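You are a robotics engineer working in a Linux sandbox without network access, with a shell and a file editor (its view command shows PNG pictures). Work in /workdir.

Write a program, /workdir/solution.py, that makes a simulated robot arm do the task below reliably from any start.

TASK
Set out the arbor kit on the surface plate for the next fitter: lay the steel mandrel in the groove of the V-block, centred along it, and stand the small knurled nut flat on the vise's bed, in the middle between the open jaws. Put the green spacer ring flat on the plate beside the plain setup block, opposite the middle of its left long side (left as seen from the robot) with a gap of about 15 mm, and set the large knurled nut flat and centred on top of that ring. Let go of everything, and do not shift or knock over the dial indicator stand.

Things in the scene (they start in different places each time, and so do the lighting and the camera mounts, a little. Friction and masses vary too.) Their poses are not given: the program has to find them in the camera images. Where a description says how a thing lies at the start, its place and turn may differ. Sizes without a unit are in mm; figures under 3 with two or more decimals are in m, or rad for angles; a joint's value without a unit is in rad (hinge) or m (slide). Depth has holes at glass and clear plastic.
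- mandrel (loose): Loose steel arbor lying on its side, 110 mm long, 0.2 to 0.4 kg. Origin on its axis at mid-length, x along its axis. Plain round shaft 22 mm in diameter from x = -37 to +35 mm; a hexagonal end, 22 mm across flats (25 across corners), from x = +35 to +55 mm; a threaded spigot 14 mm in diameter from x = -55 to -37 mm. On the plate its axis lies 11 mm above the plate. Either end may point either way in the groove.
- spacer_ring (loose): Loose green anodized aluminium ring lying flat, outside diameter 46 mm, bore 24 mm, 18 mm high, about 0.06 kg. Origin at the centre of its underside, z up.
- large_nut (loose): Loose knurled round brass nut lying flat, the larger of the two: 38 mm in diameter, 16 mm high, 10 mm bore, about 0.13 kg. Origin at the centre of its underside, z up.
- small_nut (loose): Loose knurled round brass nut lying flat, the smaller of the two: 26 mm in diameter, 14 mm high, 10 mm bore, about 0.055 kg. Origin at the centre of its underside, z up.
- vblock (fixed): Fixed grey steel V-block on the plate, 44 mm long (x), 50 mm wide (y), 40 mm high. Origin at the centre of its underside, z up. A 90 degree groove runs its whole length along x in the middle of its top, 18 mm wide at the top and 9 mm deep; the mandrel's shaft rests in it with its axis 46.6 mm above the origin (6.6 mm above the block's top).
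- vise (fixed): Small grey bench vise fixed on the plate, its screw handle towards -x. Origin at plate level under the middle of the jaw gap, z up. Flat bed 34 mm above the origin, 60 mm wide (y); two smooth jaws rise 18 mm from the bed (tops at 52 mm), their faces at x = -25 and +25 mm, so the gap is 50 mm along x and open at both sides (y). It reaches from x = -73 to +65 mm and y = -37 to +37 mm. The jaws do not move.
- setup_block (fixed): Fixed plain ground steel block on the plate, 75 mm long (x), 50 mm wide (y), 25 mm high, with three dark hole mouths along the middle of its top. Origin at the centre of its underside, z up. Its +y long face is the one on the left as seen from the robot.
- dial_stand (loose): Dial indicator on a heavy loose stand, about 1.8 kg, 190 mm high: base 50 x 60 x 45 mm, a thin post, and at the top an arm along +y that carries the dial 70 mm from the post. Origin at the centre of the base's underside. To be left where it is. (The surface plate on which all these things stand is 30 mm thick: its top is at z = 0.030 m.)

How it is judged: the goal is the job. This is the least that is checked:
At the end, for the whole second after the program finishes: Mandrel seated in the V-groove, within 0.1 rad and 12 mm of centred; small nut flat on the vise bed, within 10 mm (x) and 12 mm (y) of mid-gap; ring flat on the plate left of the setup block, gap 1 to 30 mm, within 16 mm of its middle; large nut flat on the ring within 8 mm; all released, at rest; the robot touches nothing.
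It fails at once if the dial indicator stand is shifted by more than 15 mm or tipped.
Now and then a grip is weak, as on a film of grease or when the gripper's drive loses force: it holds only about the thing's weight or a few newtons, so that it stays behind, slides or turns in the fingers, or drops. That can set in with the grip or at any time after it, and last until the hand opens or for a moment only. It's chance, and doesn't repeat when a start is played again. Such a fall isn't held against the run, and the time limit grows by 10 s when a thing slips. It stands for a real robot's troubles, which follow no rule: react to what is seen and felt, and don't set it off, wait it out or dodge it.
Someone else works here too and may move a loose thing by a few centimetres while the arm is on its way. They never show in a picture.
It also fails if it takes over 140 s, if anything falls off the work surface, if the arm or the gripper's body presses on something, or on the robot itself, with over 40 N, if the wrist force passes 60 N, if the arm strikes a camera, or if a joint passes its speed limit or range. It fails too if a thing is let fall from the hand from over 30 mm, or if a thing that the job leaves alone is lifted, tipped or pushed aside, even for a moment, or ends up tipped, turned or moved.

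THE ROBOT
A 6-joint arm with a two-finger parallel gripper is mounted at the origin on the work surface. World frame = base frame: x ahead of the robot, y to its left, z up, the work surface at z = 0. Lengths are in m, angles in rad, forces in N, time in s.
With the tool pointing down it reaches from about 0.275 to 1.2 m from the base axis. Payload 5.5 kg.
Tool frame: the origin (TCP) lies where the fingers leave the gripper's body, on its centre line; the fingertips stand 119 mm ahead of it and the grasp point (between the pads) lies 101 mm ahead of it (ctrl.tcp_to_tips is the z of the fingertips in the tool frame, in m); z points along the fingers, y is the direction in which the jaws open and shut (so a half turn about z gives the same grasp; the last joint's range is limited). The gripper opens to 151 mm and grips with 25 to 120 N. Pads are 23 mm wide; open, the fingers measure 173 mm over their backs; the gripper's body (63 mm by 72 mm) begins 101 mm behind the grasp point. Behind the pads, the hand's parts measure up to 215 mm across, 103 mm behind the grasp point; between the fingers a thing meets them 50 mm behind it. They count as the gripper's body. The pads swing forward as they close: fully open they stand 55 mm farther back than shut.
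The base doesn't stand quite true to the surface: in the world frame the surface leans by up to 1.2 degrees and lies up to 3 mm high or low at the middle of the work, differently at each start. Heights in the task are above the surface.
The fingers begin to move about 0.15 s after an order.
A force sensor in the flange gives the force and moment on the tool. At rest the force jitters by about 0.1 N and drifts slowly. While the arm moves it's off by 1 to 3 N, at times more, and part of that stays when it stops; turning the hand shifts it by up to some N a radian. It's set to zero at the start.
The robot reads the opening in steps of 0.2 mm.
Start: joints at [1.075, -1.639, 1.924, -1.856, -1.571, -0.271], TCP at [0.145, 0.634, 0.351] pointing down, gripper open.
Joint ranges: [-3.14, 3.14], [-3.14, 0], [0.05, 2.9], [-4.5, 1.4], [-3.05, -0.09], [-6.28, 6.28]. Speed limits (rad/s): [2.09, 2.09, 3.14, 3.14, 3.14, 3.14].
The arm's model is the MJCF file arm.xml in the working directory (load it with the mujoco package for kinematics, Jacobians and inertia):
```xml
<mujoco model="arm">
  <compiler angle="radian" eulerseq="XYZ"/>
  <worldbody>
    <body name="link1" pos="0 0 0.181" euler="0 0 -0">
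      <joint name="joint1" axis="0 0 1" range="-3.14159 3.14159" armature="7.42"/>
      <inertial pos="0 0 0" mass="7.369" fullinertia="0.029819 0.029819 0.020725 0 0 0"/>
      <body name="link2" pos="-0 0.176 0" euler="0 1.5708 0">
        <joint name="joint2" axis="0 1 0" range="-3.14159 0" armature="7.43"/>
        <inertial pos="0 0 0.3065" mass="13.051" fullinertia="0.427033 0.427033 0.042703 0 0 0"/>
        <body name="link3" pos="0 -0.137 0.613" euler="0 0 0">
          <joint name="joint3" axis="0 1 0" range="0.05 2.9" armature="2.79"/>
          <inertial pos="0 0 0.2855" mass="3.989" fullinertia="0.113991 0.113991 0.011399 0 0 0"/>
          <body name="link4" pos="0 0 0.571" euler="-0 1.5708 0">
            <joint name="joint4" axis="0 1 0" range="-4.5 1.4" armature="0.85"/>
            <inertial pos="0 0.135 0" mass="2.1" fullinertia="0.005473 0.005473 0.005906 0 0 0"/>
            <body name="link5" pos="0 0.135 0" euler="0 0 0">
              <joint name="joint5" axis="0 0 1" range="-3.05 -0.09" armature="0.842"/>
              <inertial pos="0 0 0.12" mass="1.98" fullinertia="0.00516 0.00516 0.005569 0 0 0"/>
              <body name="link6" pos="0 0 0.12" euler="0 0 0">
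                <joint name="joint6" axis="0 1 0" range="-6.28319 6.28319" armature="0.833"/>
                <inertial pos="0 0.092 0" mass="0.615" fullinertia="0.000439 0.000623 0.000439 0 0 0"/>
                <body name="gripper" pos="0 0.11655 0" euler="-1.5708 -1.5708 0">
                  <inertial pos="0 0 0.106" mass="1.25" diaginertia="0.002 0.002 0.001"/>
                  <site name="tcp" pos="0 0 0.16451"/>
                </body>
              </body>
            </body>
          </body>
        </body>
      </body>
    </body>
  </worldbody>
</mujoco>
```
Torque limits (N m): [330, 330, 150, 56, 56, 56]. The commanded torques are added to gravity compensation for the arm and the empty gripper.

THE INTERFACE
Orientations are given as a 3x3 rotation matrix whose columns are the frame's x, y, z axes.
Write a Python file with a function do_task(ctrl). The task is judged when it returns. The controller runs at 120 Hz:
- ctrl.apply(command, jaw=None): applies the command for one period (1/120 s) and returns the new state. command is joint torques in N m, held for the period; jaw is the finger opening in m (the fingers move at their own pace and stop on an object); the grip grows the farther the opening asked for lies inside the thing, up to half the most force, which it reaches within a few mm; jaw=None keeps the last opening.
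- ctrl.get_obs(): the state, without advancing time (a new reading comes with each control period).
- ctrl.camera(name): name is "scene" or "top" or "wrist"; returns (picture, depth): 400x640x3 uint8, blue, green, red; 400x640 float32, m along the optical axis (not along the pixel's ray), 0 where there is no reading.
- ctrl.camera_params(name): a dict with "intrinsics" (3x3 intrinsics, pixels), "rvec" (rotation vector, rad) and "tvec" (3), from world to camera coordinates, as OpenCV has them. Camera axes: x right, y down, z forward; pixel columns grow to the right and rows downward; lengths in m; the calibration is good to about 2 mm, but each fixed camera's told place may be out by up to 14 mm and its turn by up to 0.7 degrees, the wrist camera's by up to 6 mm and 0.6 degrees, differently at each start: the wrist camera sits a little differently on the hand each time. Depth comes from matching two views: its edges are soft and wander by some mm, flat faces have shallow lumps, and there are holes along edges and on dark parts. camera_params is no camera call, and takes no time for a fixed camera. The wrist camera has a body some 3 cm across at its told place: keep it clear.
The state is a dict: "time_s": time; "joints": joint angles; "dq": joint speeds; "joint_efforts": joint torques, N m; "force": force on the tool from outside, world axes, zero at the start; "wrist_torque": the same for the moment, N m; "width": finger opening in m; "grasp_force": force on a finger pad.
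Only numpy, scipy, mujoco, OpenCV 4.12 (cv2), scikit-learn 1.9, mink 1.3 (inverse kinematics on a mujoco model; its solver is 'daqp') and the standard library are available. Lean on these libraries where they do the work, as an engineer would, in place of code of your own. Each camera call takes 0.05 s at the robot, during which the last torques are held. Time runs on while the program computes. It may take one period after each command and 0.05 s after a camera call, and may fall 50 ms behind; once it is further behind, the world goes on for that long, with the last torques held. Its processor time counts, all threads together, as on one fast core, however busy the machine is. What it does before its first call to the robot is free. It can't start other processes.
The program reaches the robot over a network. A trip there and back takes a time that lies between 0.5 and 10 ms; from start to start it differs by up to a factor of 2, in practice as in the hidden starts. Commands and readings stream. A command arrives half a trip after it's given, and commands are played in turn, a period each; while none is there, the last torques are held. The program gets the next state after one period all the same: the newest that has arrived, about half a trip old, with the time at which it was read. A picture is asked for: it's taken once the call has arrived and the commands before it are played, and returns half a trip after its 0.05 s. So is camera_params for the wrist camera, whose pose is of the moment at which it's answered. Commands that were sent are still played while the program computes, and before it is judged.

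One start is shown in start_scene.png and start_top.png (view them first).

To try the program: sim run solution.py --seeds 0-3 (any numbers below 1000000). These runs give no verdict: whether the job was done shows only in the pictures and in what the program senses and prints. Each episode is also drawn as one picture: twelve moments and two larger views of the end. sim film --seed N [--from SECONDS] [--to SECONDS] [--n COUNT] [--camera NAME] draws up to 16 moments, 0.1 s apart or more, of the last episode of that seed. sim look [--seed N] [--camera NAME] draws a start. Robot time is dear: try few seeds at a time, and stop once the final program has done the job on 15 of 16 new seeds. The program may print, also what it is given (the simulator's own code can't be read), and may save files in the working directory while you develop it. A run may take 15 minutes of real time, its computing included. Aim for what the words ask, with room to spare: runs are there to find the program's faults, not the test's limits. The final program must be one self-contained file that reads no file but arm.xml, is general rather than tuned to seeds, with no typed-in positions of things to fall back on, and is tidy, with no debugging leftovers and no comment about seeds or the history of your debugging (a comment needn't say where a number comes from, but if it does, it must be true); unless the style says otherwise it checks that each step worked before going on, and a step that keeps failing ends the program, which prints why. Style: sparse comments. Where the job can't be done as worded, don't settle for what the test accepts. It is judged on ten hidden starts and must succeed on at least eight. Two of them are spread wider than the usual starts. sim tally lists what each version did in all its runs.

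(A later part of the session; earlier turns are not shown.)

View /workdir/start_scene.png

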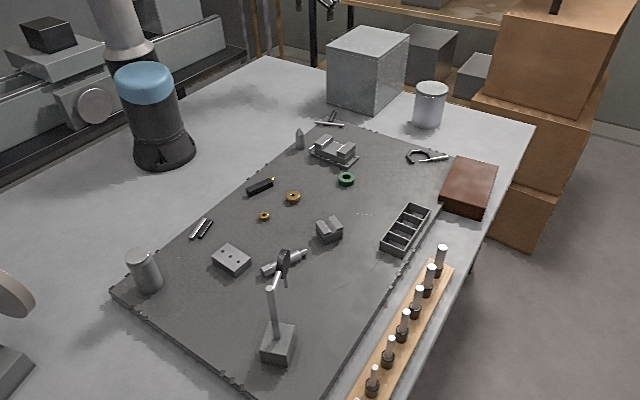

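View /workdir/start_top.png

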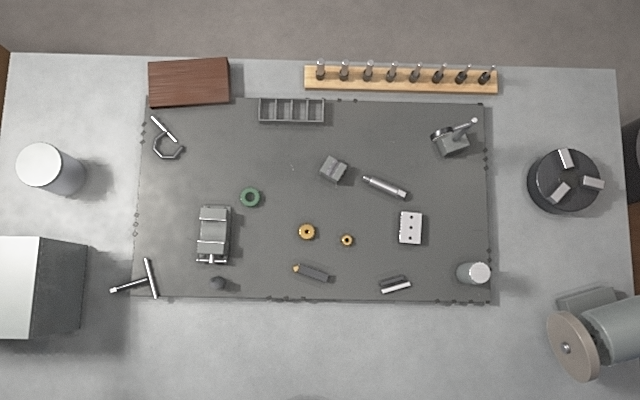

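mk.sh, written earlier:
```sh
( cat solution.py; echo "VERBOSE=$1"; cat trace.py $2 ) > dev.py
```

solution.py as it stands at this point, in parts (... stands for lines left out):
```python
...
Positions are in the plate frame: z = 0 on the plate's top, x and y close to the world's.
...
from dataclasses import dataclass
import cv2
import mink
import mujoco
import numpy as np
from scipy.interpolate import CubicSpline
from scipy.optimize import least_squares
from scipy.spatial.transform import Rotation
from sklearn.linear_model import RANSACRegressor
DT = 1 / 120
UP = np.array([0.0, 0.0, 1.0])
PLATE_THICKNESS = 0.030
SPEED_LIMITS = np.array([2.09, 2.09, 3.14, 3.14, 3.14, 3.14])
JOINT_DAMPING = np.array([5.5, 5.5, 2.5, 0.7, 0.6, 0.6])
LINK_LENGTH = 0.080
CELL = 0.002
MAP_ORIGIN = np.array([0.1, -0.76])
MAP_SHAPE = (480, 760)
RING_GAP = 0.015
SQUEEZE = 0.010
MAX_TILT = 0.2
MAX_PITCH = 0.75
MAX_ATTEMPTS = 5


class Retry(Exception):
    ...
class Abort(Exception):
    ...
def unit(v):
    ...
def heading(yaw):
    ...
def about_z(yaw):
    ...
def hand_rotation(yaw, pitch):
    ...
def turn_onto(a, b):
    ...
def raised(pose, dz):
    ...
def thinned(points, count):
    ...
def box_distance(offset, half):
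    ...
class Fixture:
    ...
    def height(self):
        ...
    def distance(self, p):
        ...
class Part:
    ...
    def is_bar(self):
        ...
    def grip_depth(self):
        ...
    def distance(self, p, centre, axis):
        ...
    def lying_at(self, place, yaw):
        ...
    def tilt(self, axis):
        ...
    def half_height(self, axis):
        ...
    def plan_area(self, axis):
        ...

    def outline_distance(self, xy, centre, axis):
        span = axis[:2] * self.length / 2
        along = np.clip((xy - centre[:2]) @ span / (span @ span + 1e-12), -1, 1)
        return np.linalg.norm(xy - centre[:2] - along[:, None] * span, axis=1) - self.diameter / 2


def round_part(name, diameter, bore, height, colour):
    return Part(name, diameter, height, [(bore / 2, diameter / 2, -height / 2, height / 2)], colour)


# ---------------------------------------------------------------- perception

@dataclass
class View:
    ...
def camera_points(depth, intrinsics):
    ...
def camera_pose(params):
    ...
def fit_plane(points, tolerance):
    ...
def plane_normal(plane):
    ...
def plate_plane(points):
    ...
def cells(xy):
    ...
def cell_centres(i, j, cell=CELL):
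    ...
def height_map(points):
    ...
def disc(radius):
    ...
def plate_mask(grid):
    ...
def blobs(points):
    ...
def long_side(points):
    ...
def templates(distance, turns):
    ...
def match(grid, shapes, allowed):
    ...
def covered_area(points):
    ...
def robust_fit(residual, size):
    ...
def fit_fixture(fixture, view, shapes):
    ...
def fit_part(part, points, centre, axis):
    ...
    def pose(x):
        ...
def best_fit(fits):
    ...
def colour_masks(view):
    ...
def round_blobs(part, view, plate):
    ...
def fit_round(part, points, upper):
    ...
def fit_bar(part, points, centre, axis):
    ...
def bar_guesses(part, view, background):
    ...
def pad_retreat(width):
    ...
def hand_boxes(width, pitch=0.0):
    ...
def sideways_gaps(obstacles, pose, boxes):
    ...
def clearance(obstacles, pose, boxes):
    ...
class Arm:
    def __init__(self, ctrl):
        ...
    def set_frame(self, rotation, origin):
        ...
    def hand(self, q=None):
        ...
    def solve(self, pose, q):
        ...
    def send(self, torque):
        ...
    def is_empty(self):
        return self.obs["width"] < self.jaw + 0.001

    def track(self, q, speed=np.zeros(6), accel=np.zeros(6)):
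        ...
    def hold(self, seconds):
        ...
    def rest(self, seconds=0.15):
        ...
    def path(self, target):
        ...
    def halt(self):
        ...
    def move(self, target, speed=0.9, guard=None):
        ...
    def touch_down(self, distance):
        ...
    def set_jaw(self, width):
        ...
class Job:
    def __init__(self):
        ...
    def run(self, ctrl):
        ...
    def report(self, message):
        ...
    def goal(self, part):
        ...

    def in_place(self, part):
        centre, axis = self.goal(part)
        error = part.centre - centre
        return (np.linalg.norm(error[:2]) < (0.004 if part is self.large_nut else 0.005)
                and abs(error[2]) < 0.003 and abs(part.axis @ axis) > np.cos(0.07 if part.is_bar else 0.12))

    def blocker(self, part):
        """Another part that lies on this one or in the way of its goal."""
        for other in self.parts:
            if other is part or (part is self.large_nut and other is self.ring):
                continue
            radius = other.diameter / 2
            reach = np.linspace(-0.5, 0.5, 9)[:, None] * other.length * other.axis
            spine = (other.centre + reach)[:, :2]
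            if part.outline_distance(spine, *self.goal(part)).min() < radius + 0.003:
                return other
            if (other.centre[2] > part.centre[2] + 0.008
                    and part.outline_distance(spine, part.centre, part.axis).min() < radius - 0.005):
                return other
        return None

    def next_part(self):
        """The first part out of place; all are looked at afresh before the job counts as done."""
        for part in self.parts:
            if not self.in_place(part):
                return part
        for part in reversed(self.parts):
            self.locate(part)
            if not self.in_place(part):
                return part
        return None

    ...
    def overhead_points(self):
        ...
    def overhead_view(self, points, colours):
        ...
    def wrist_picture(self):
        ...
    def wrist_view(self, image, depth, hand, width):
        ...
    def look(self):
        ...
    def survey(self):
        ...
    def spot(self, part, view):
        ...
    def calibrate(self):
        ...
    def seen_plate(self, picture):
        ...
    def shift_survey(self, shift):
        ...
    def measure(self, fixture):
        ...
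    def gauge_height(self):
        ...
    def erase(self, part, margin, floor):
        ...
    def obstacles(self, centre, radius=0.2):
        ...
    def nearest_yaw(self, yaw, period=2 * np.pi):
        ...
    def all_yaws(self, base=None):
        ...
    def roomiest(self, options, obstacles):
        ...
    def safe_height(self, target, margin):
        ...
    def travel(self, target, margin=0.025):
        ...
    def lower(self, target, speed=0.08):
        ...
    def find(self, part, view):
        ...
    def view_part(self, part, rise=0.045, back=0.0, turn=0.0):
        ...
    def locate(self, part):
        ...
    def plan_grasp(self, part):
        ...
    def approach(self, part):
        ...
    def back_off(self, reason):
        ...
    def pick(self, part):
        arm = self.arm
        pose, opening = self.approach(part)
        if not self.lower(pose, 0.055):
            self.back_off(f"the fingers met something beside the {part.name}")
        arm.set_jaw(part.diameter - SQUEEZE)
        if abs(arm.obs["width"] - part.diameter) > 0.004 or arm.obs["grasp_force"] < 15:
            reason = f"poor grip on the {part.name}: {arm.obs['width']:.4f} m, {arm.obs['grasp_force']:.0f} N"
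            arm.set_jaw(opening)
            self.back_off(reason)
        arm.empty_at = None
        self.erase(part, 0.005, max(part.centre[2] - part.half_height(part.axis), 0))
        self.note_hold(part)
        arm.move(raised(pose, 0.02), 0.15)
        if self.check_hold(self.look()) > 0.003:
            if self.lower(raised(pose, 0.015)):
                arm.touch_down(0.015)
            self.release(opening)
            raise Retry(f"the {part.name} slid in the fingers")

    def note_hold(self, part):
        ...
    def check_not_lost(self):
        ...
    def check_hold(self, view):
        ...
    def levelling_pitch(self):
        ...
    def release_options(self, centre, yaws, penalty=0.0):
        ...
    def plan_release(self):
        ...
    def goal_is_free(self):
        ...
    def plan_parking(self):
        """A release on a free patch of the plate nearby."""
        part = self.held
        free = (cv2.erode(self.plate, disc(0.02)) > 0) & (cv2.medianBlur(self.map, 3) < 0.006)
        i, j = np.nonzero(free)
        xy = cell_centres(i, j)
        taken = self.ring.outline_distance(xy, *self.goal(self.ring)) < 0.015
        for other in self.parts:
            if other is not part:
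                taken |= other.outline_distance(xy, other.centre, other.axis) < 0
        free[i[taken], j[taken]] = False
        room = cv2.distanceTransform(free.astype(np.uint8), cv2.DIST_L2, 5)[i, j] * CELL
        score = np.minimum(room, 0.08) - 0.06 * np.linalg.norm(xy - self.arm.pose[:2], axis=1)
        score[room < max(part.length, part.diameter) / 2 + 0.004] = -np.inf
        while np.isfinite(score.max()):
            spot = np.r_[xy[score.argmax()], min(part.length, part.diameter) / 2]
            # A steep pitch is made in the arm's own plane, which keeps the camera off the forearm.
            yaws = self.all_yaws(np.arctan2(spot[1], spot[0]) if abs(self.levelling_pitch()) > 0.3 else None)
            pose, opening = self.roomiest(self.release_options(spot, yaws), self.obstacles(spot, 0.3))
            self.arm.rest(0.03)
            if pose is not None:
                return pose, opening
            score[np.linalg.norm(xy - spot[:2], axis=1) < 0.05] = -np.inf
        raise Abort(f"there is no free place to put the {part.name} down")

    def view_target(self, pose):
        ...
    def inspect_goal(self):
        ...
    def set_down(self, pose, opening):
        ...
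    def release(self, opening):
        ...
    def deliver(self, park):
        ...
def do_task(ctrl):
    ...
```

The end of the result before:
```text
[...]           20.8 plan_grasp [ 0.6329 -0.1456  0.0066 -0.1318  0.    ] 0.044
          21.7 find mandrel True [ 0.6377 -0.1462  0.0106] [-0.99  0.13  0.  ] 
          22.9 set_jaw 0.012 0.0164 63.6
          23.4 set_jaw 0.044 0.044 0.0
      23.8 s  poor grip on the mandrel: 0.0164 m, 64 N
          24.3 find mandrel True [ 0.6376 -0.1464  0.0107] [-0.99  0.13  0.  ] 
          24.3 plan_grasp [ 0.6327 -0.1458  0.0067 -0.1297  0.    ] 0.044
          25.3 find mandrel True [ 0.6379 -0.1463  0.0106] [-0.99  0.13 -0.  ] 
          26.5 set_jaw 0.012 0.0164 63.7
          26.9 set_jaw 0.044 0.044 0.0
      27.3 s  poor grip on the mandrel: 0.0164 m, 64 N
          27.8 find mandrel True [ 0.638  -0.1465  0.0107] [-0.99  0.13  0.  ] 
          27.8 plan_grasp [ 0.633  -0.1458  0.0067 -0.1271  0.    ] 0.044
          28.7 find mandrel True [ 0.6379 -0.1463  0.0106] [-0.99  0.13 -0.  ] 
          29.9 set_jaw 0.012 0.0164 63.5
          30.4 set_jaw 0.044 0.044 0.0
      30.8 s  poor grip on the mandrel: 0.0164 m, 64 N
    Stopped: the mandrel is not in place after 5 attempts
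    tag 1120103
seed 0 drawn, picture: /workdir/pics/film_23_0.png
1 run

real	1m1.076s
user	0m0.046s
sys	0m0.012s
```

```bash
cd /workdir; sed -i 's/^SQUEEZE = 0.010/SQUEEZE = 0.012/; s/if abs(arm.obs\["width"\] - part.diameter) > 0.004 or/if not -0.009 < arm.obs["width"] - part.diameter < 0.003 or/' solution.py; sh mk.sh 1; time sim run dev.py --seeds 0
```

```text
seed 0: ran (62.85 s, 1.17 s of it while the program computed)
  peaks (forces smoothed over 0.04 s; joint_speed as a share of its limit): {'wrist_N': 14.9, 'joint_speed': 0.74}
  printed:
          10.5 touch_down 0.022844531755090578
          12.2 calibrate [('V-block', array([0.6549, 0.0966, 0.    ]), np.float64(-1.164)), ('setup block', array([0.4642, 0.2483, 0.    ]), np.float64(2.851)), ('vise', array([ 0.5882, -0.2776,  0.    ]), np.float64(0.178))] [ 0.0909  0.007  -0.2206]
          13.7 find mandrel True [ 0.6374 -0.1461  0.0106] [-0.99  0.13  0.  ] 
          13.7 plan_grasp [ 0.6324 -0.1454  0.0066 -0.1308  0.    ] 0.044
          14.7 find mandrel True [ 0.6376 -0.1462  0.0106] [-0.99  0.13 -0.  ] 
          15.9 set_jaw 0.01 0.0164 63.6
          16.4 find mandrel True [ 0.6373 -0.146   0.0291] [-0.99  0.13 -0.  ] held
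          16.4 check_hold 0.0007 [ 0.005  -0.     -0.0029] [-1.      0.      0.0022] 62.4
          16.4 plan_release [ 0.653   0.1012  0.0438 -1.1639  0.    ] 0.036
          18.3 find mandrel True [0.633  0.1467 0.0768] [-0.4   0.92  0.  ] held
          18.3 check_hold 0.0003 [ 0.0048  0.     -0.003 ] [-1.      0.     -0.0005] 62.4
          18.3 plan_release [ 0.653   0.101   0.0436 -1.1639  0.    ] 0.036
          20.1 touch_down 0.04309630524262346
          20.5 set_jaw 0.036 0.036 0.0
          21.4 find mandrel True [0.655  0.0962 0.0462] [-0.4   0.91 -0.  ] 
      21.4 s  the mandrel is set down 0.6 mm from its goal
          22.7 find small nut True [0.4848 0.1661 0.0066] [0.01 0.   1.  ] 
          22.7 plan_grasp [ 0.4848  0.1661  0.0021 -0.9019  0.    ] 0.048
          23.9 find small nut True [0.4847 0.1664 0.0065] [0.02 0.   1.  ] 
          25.0 set_jaw 0.014 0.0185 62.7
          25.6 find small nut True [0.4842 0.1662 0.0255] [-0.01  0.    1.  ] held
          25.6 check_hold 0.0007 [ 0.0001  0.     -0.0037] [-0.0065  0.     -1.    ] 61.6
          25.6 plan_release [ 0.5882 -0.2776  0.0374  0.1783  0.    ] 0.04
          27.9 find small nut True [ 0.534  -0.2872  0.0785] [0.01 0.01 1.  ] held
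          27.9 check_hold 0.0001 [ 0.      0.     -0.0036] [ 0.0083 -0.     -1.    ] 61.6
          27.9 plan_release [ 0.5882 -0.2776  0.0375  0.1783  0.    ] 0.04
          29.9 touch_down 0.036880258357024985
          30.2 set_jaw 0.04 0.04 0.0
          31.2 find small nut True [ 0.5884 -0.2776  0.0405] [-0. -0.  1.] 
      31.2 s  the small nut is set down 0.5 mm from its goal
          33.0 find ring True [0.6027 0.3143 0.0088] [0.01 0.   1.  ] 
          33.0 plan_grasp [0.6027 0.3143 0.0023 0.1783 0.    ] 0.068
          34.0 find ring True [0.6026 0.3142 0.0088] [ 0. -0.  1.] 
          35.1 set_jaw 0.034 0.0422 61.8
          35.7 find ring True [0.6026 0.314  0.0276] [ 0. -0.  1.] held
          35.7 check_hold 0.0008 [ 0.0001  0.     -0.0055] [ 0.0021  0.     -1.    ] 61.9
          35.7 plan_release [0.4822 0.3085 0.0035 1.2255 0.    ] 0.06
          37.1 find ring True [0.4639 0.2569 0.0541] [0. 0. 1.] held
          37.1 check_hold 0.0 [ 0.0001  0.     -0.0055] [ 0.0017  0.     -1.    ] 62.0
          37.1 plan_release [0.4822 0.3085 0.0035 1.2255 0.    ] 0.06
          39.3 touch_down 0.0031777657293387287
          39.6 set_jaw 0.06 0.06 0.0
          40.6 find ring True [0.4824 0.3087 0.0089] [ 0.01 -0.    1.  ] 
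      40.6 s  the ring is set down 0.2 mm from its goal
          41.8 find large nut True [0.4824 0.0284 0.0077] [ 0.01 -0.    1.  ] 
          41.8 plan_grasp [0.4824 0.0284 0.0022 1.2255 0.    ] 0.06
          42.7 find large nut True [0.4824 0.0283 0.0078] [-0.    0.01  1.  ] 
          43.9 set_jaw 0.026 0.0315 62.8
          44.4 find large nut True [0.4821 0.0284 0.0266] [-0. -0.  1.] held
          44.4 check_hold 0.0001 [ 0.0001 -0.     -0.0046] [-0.002 -0.    -1.   ] 61.6
          44.4 plan_release [0.4824 0.3086 0.0214 1.2255 0.    ] 0.052
          45.8 find large nut True [0.464  0.2567 0.0559] [-0.01  0.    1.  ] held
          45.8 check_hold 0.0003 [ 0.0004  0.     -0.0045] [ 0.0009 -0.     -1.    ] 61.6
          45.9 find ring True [0.4821 0.3086 0.0088] [ 0. -0.  1.] held
          45.9 plan_release [0.482  0.3083 0.0215 1.2255 0.    ] 0.052
          47.6 touch_down 0.021115693642004517
          48.0 set_jaw 0.052 0.052 0.0
          48.9 find large nut True [0.482  0.3084 0.0258] [0. 0. 1.] 
      48.9 s  the large nut is set down 0.3 mm from its goal
          49.2 find large nut True [0.4821 0.3084 0.0258] [0. 0. 1.] 
          49.9 find ring False [0.4821 0.3086 0.0088] [ 0. -0.  1.] 
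          50.8 find ring False [0.4821 0.3086 0.0088] [ 0. -0.  1.] 
          53.0 find ring False [0.4821 0.3086 0.0088] [ 0. -0.  1.] 
      53.0 s  looking for the ring from overhead
          58.1 find ring False [ 0.805 -0.003  0.009] [0. 0. 1.] 
          61.5 find ring False [ 0.805 -0.003  0.009] [0. 0. 1.] 
    Stopped: the ring cannot be found
    tag 1120103
seed 0 drawn, picture: /workdir/pics/film_24_0.png
1 run

real	1m53.767s
user	0m0.030s
sys	0m0.000s
```

View /workdir/pics/film_24_0.png

```bash
cd /workdir; cat > show.py <<'E'
import pickle,sys,cv2,numpy as np
P,L,st=pickle.load(open(f'd/run_{sys.argv[1]}.pkl','rb'));o=[]
for t in sys.argv[2:]:
    tt,r=min(P,key=lambda p:abs(p[0]-float(t)));im=cv2.resize(r[0][90:330,160:480],(533,400));cv2.putText(im,f'{tt:.1f}',(5,20),0,.7,(0,255,255),2);o.append(im)
while len(o)%3:o.append(o[0]*0)
cv2.imwrite('m.png',np.vstack([np.hstack(o[i:i+3]) for i in range(0,len(o),3)]))
E
python show.py 1120103 14.7 16.4 21.4 25.6 31.2 35.7 45.8 48.9 50.8
```

View /workdir/m.png

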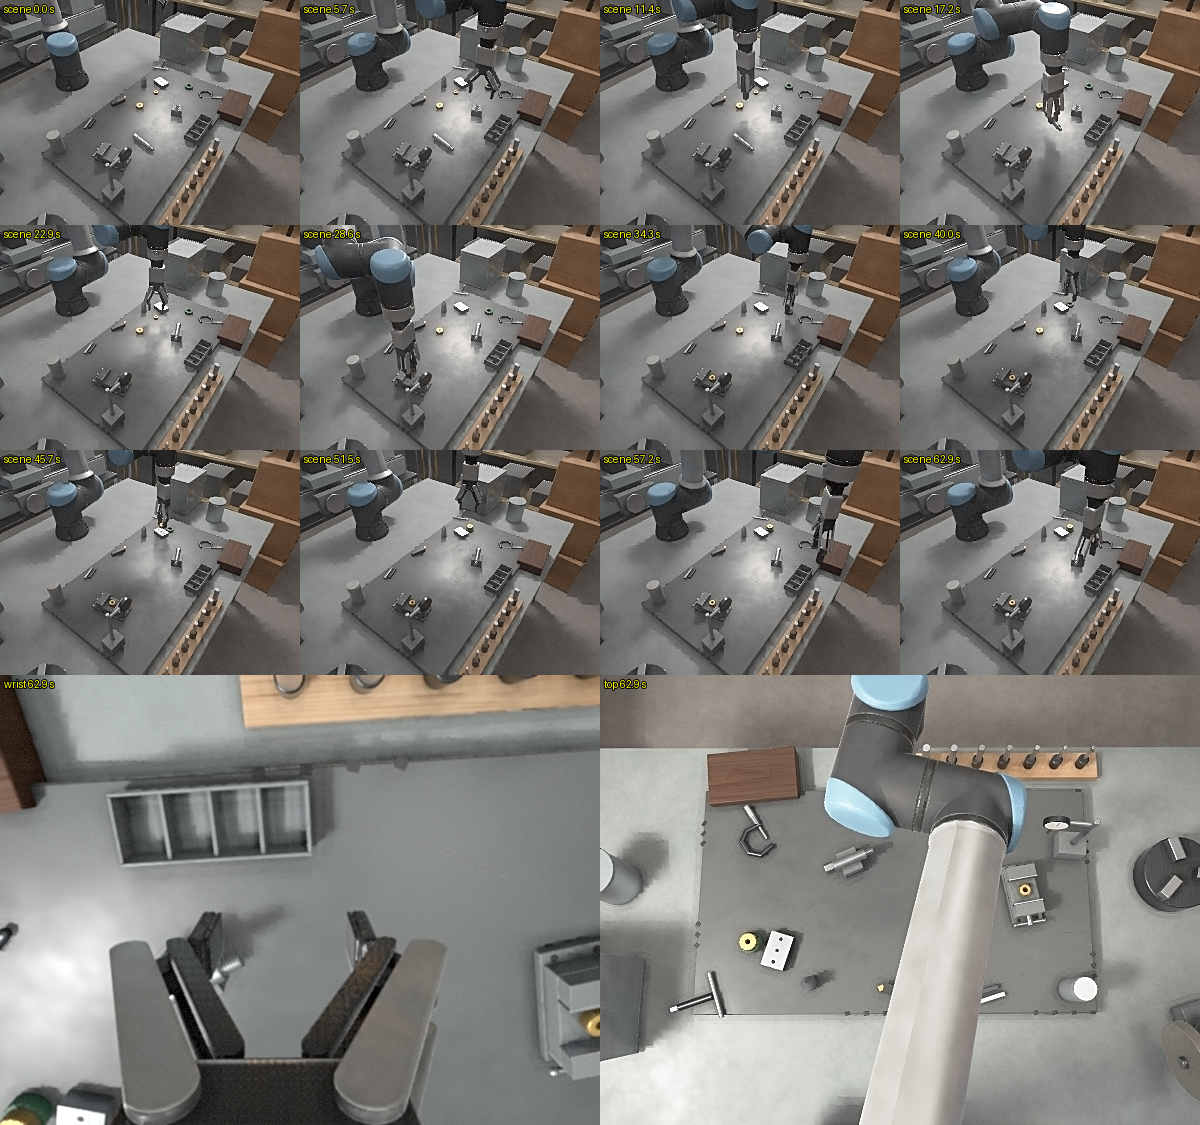

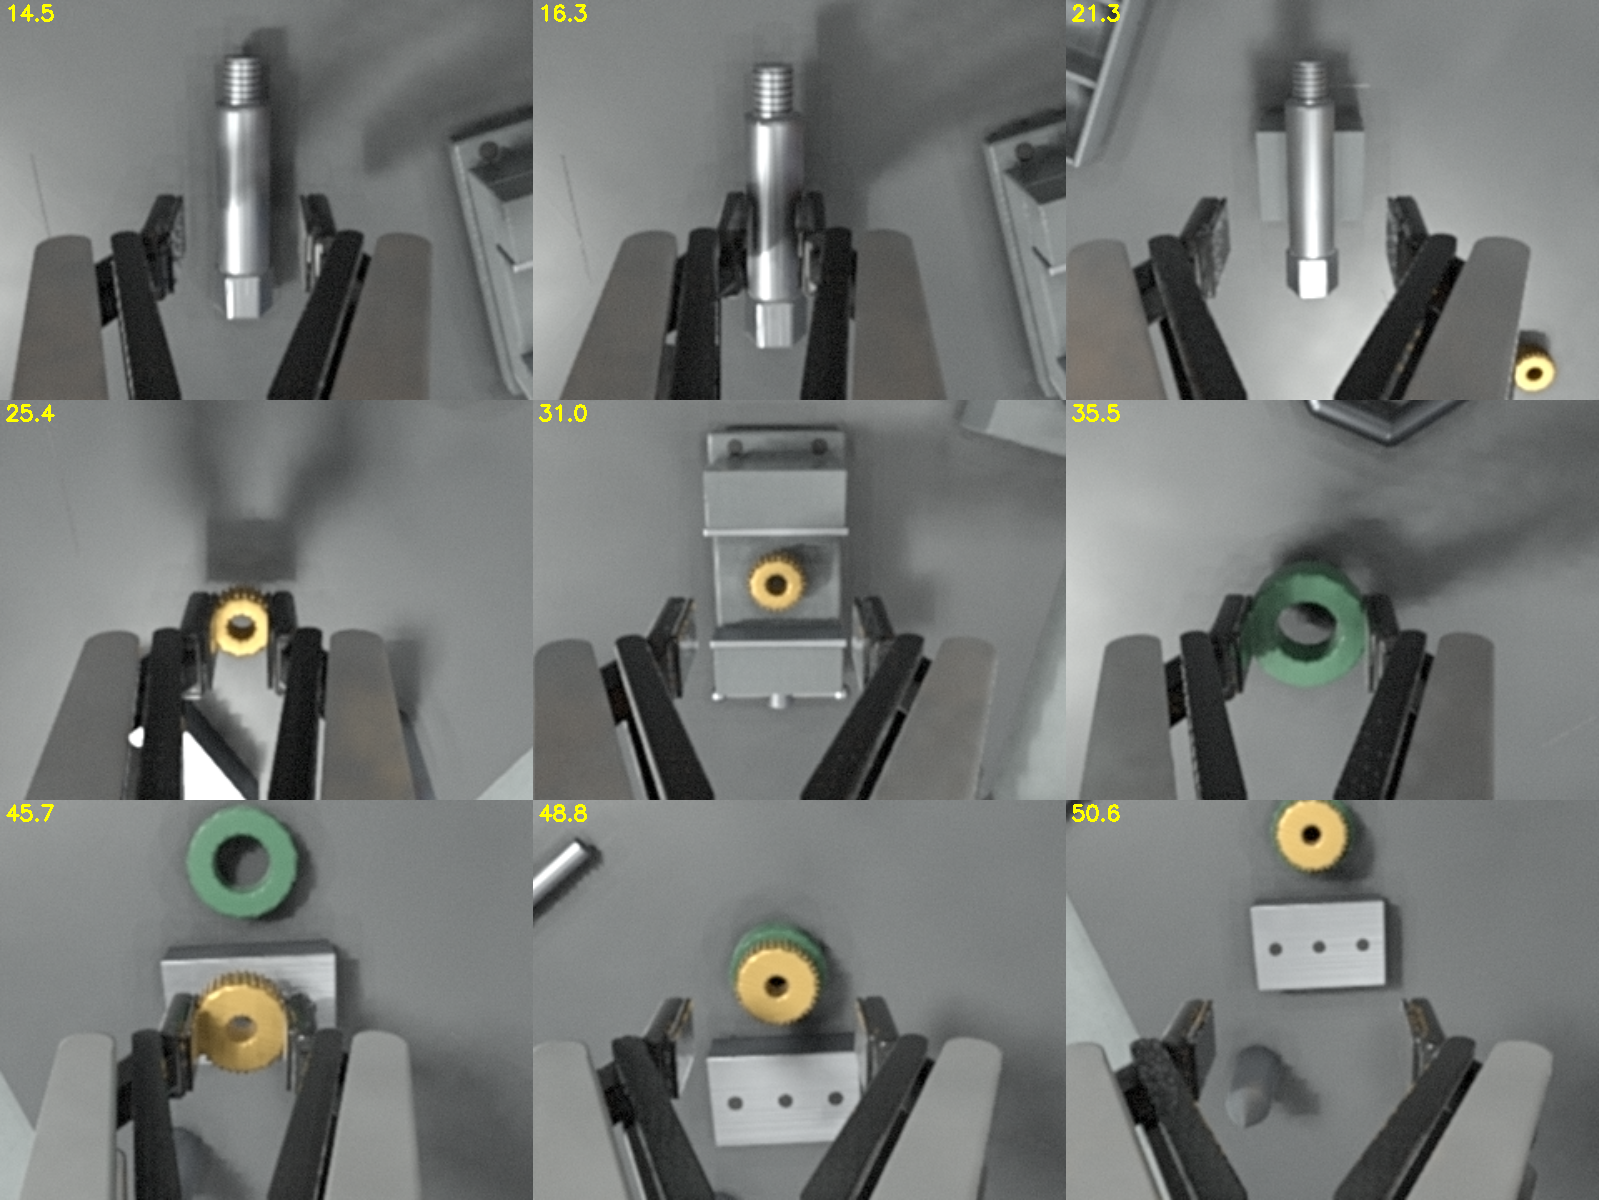

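```bash
cd /workdir; python - <<'E'
s=open('solution.py').read()
s=s.replace("SQUEEZE = 0.012","SQUEEZE = 0.015").replace("-0.009 < arm.obs","-0.012 < arm.obs")
s=s.replace('''return self.obs["width"] < self.jaw + 0.001''','''return self.obs["width"] < self.jaw + 0.002 and self.obs["grasp_force"] < 1''')
s=s.replace('''        for part in reversed(self.parts):
            self.locate(part)
            if not self.in_place(part):
                return part
        return None
''','''        self.locate_all()
        return next((part for part in self.parts if not self.in_place(part)), None)
''')
s=s.replace('''                for other in self.parts:
                    if other is not part:
                        self.locate(other)
''','''                self.locate_all()
''')
s=s.replace('''    # Picking
''','''    def locate_all(self):
        for part in reversed(self.parts):
            # The large nut hides the ring it stands on, but its height shows that the ring is there.
            if not (part is self.ring and self.lies_on(self.large_nut, self.ring)):
                self.locate(part)

    # Picking
''')
a=s.index("    def blocker(");b=s.index("    def next_part")
s=s[:a]+'''    @staticmethod
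    def lies_on(upper, lower):
        return (upper.centre[2] > lower.centre[2] + 0.010
                and upper.gap_to(lower, lower.centre, lower.axis) < -0.005)

    def blocker(self, part):
        """Another part that lies on this one or in the way of its goal."""
        for other in self.parts:
            if other is not part and not (part is self.large_nut and other is self.ring):
                if self.lies_on(other, part) or other.gap_to(part, *self.goal(part)) < 0.003:
                    return other
        return None

'''+s[b:]
s=s.replace('''

def round_part(''','''
    def gap_to(self, other, centre, axis):
        """The gap, seen from above, to another part at the given pose."""
        spine = self.centre + np.linspace(-0.5, 0.5, 9)[:, None] * self.length * self.axis
        return other.outline_distance(spine[:, :2], centre, axis).min() - self.diameter / 2


def round_part(''')
open('solution.py','w').write(s)
E
sh mk.sh 0; time sim run dev.py --seeds 1-6
```

```text
seed 1: ran (58.44 s, 1.32 s of it while the program computed)
  peaks (forces smoothed over 0.04 s; joint_speed as a share of its limit): {'wrist_N': 12.68, 'joint_speed': 0.75}
  printed:
      23.4 s  the mandrel is set down 0.6 mm from its goal
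      32.4 s  the small nut is set down 0.4 mm from its goal
          37.9 find ring FAILED held
      40.9 s  the ring is set down 0.3 mm from its goal
          50.5 find large nut FAILED held
      53.6 s  the large nut is set down 0.2 mm from its goal
      57.0 s  the kit is set out
    tag 1141670
seed 2: ran (60.12 s, 1.73 s of it while the program computed)
  peaks (forces smoothed over 0.04 s; joint_speed as a share of its limit): {'wrist_N': 15.19, 'joint_speed': 0.75}; upsets: ['mandrel was moved 19 mm at 7.4 s']
  printed:
      17.2 s  the mandrel slipped out of the fingers
      18.4 s  found the mandrel again
      26.2 s  the mandrel is set down 0.4 mm from its goal
          32.7 check_hold 0.0006 [ 0.0002 -0.     -0.0032] [-0.005  0.    -1.   ] 4.5
      35.5 s  the small nut is set down 0.8 mm from its goal
      45.5 s  the ring is set down 0.4 mm from its goal
      53.8 s  the large nut is set down 0.3 mm from its goal
      58.8 s  the kit is set out
    tag 1143143
seed 3: ran (56.67 s, 1.47 s of it while the program computed)
  peaks (forces smoothed over 0.04 s; joint_speed as a share of its limit): {'wrist_N': 15.35, 'joint_speed': 0.75}; upsets: ['mandrel was moved 25 mm at 9.8 s']
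  printed:
          21.2 find mandrel FAILED held
      23.9 s  the mandrel is set down 0.9 mm from its goal
      32.5 s  the small nut is set down 0.5 mm from its goal
      42.3 s  the ring is set down 0.3 mm from its goal
      52.0 s  the large nut is set down 0.2 mm from its goal
      55.3 s  the kit is set out
    tag 1145991
seed 4: ran (51.32 s, 1.35 s of it while the program computed)
  peaks (forces smoothed over 0.04 s; joint_speed as a share of its limit): {'wrist_N': 12.98, 'joint_speed': 0.74}
  printed:
      20.4 s  the mandrel is set down 0.2 mm from its goal
      29.4 s  the small nut is set down 0.4 mm from its goal
      38.0 s  the ring is set down 0.3 mm from its goal
      46.2 s  the large nut is set down 0.3 mm from its goal
      50.0 s  the kit is set out
    tag 1137006
seed 5: ran (57.25 s, 0.92 s of it while the program computed)
  peaks (forces smoothed over 0.04 s; joint_speed as a share of its limit): {'wrist_N': 12.98, 'joint_speed': 0.74}
  printed:
      23.3 s  the mandrel is set down 0.4 mm from its goal
      31.9 s  the small nut is set down 0.7 mm from its goal
      41.2 s  the ring is set down 0.2 mm from its goal
      51.1 s  the large nut is set down 0.7 mm from its goal
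      55.9 s  the kit is set out
    tag 1124543
seed 6: ran (57.71 s, 1.65 s of it while the program computed)
  peaks (forces smoothed over 0.04 s; joint_speed as a share of its limit): {'wrist_N': 14.34, 'joint_speed': 0.75}
  printed:
      24.4 s  the mandrel is set down 1.1 mm from its goal
      33.5 s  the small nut is set down 0.4 mm from its goal
      42.9 s  the ring is set down 0.4 mm from its goal
      51.8 s  the large nut is set down 0.6 mm from its goal
      56.4 s  the kit is set out
    tag 1145243
seed 1 drawn, picture: /workdir/pics/film_30_1.png
seed 2 drawn, picture: /workdir/pics/film_30_2.png
seed 3 drawn, picture: /workdir/pics/film_30_3.png
seed 4 drawn, picture: /workdir/pics/film_30_4.png
seed 5 drawn, picture: /workdir/pics/film_30_5.png
seed 6 drawn, picture: /workdir/pics/film_30_6.png
6 run

real	3m8.886s
user	0m0.056s
sys	0m0.000s
```

View /workdir/pics/film_30_2.png

```bash
cd /workdir; python show.py 1141670 37.8 50.4; cp m.png a.png; python show.py 1145991 21.1; cp m.png b.png; python show.py 1143143 17.0 18.3 32.6; python -c "
import cv2,numpy as np,pickle
cv2.imwrite('m.png',np.vstack([cv2.imread(f) for f in('a.png','b.png','m.png')]))
np.set_printoptions(precision=4,suppress=True,linewidth=160)
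L=pickle.load(open('d/run_1143143.pkl','rb'))[1]
print(L[(L[:,0]>16)&(L[:,0]<17.5)][::6,[0,3,4,5,6,9]]);print(L[(L[:,0]>29.5)&(L[:,0]<35)][::20,[0,3,4,5,6,9]])"
```

View /workdir/m.png

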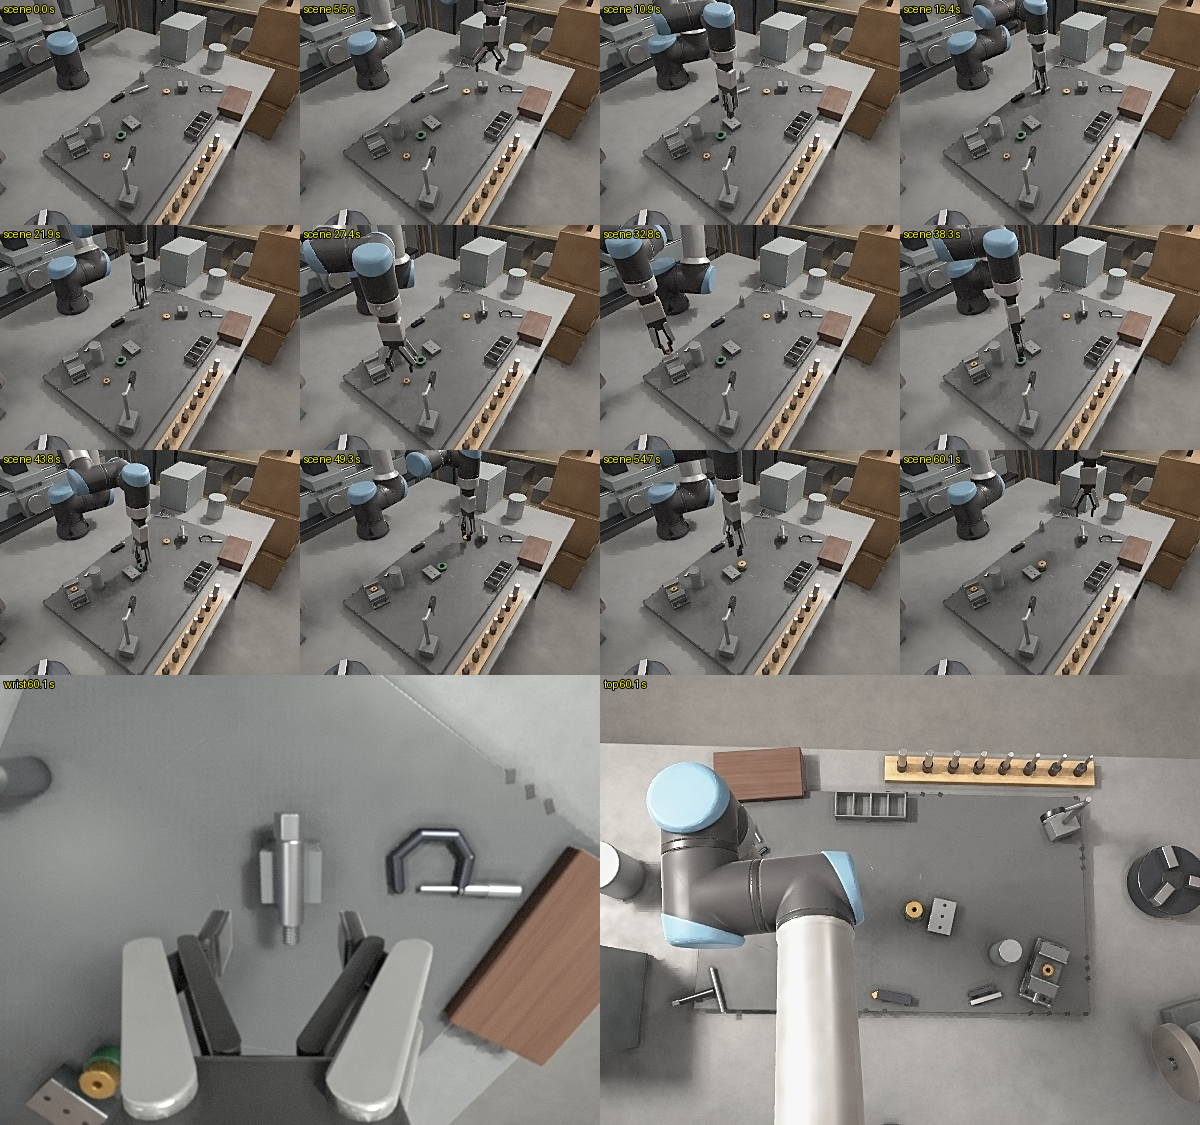

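```text
[[16.0083  0.5     0.044   0.      0.044   0.0287]
 [16.0583  0.4596  0.044   0.      0.044   0.0287]
 [16.1083  0.1495  0.044   0.      0.044   0.0287]
 [16.1583 -0.0671  0.044   0.      0.044   0.0287]
 [16.2083  0.1107  0.044   0.      0.044   0.0287]
 [16.2583 -0.0292  0.044   0.      0.007   0.0066]
 [16.3083  0.7304  0.044   0.      0.007   0.0066]
 [16.3583  0.4005  0.044   0.      0.007   0.0066]
 [16.4083  0.3614  0.0425  0.      0.007   0.0066]
 [16.4583  0.1571  0.0351  0.      0.007   0.0066]
 [16.5083  0.4572  0.0271  0.      0.007   0.0066]
 [16.5583 25.424   0.0196 29.231   0.007   0.0066]
 [16.6083 -1.6218  0.0164 62.2868  0.007   0.0066]
 [16.6583  7.9362  0.0164 63.5666  0.007   0.0066]
 [16.7083  1.6402  0.0164 63.0202  0.007   0.0066]
 [16.7583 -5.3706  0.0164 60.2246  0.007   0.0066]
 [16.8083 22.1314  0.0162 33.5494  0.007   0.0066]
 [16.8583  2.8516  0.0078  0.      0.007   0.0066]
 [16.9083  4.0692  0.0069  0.      0.007   0.0066]
 [16.9583 -0.0304  0.0069  0.      0.007   0.0266]
 [17.0083 -0.5149  0.0069  0.      0.007   0.0266]
 [17.0583 -0.3721  0.0069  0.      0.007   0.0266]
 [17.1583 -0.0837  0.0069  0.      0.007   0.0266]
 [17.2083 -3.3664  0.0069  0.      0.007   0.0266]
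 [17.2583 -3.4409  0.0069  0.      0.007   0.0266]
 [17.3083 -0.3945  0.0069  0.      0.007   0.0266]
 [17.3583  2.7095  0.0069  0.      0.007   0.0266]
 [17.4083  2.3783  0.0069  0.      0.007   0.0266]
 [17.4583 -0.4088  0.0069  0.      0.007   0.0466]]
[[29.5083  0.1441  0.0481  0.      0.048   0.0206]
 [29.675   0.1991  0.0481  0.      0.048   0.0206]
 [29.8417  0.0993  0.0481  0.      0.011   0.002 ]
 [30.0083  6.302   0.0231  7.274   0.011   0.002 ]
 [30.175  -2.8698  0.0185 61.7905  0.011   0.002 ]
 [30.3417  2.8095  0.0185 61.8133  0.011   0.002 ]
 [30.5083 -0.9051  0.0185 61.8062  0.011   0.022 ]
 [30.725  -2.7194  0.0185 61.805   0.011   0.022 ]
 [30.8917 -3.5641  0.0185 61.803   0.011   0.022 ]
 [31.0583  1.9392  0.0185 61.818   0.011   0.022 ]
 [31.225  -0.8426  0.0185 61.8153  0.011   0.022 ]
 [31.3917 -0.2561  0.0185 61.8232  0.011   0.122 ]
 [31.5583 -1.3618  0.0185 61.8213  0.011   0.122 ]
 [31.725   0.5562  0.0185 61.8101  0.011   0.122 ]
 [31.8917 -1.0222  0.0185 61.811   0.011   0.122 ]
 [32.0583  1.3109  0.0185 61.8166  0.011   0.122 ]
 [32.225  -0.1214  0.0185 61.8142  0.011   0.122 ]
 [32.3917 -2.285   0.0185 61.8013  0.011   0.122 ]
 [32.5583 -0.4208  0.0185 61.1581  0.011   0.0748]
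 [32.775  -0.0901  0.0173 66.1215  0.011   0.0748]
 [32.9417 -0.9891  0.0173 65.9527  0.011   0.0748]
 [33.1083 -0.1246  0.0173 65.9554  0.011   0.0758]
 [33.275  -0.0321  0.0173 65.9569  0.011   0.0758]
 [33.4417  0.306   0.0173 65.9558  0.011   0.0758]
 [33.6083 -0.364   0.0173 65.9541  0.011   0.0758]
 [33.775  -0.0981  0.0173 65.9539  0.011   0.0758]
 [33.9417 -0.514   0.0173 65.9551  0.011   0.0429]
 [34.1083  0.2006  0.0173 65.9561  0.011   0.0429]
 [34.275   0.032   0.0173 66.0687  0.04    0.042 ]
 [34.4417 -0.0562  0.0249  0.      0.04    0.042 ]
 [34.6083 -0.3869  0.04    0.      0.04    0.042 ]
 [34.775  -1.8551  0.04    0.      0.04    0.042 ]
 [34.9417  2.1939  0.04    0.      0.04    0.042 ]]
```

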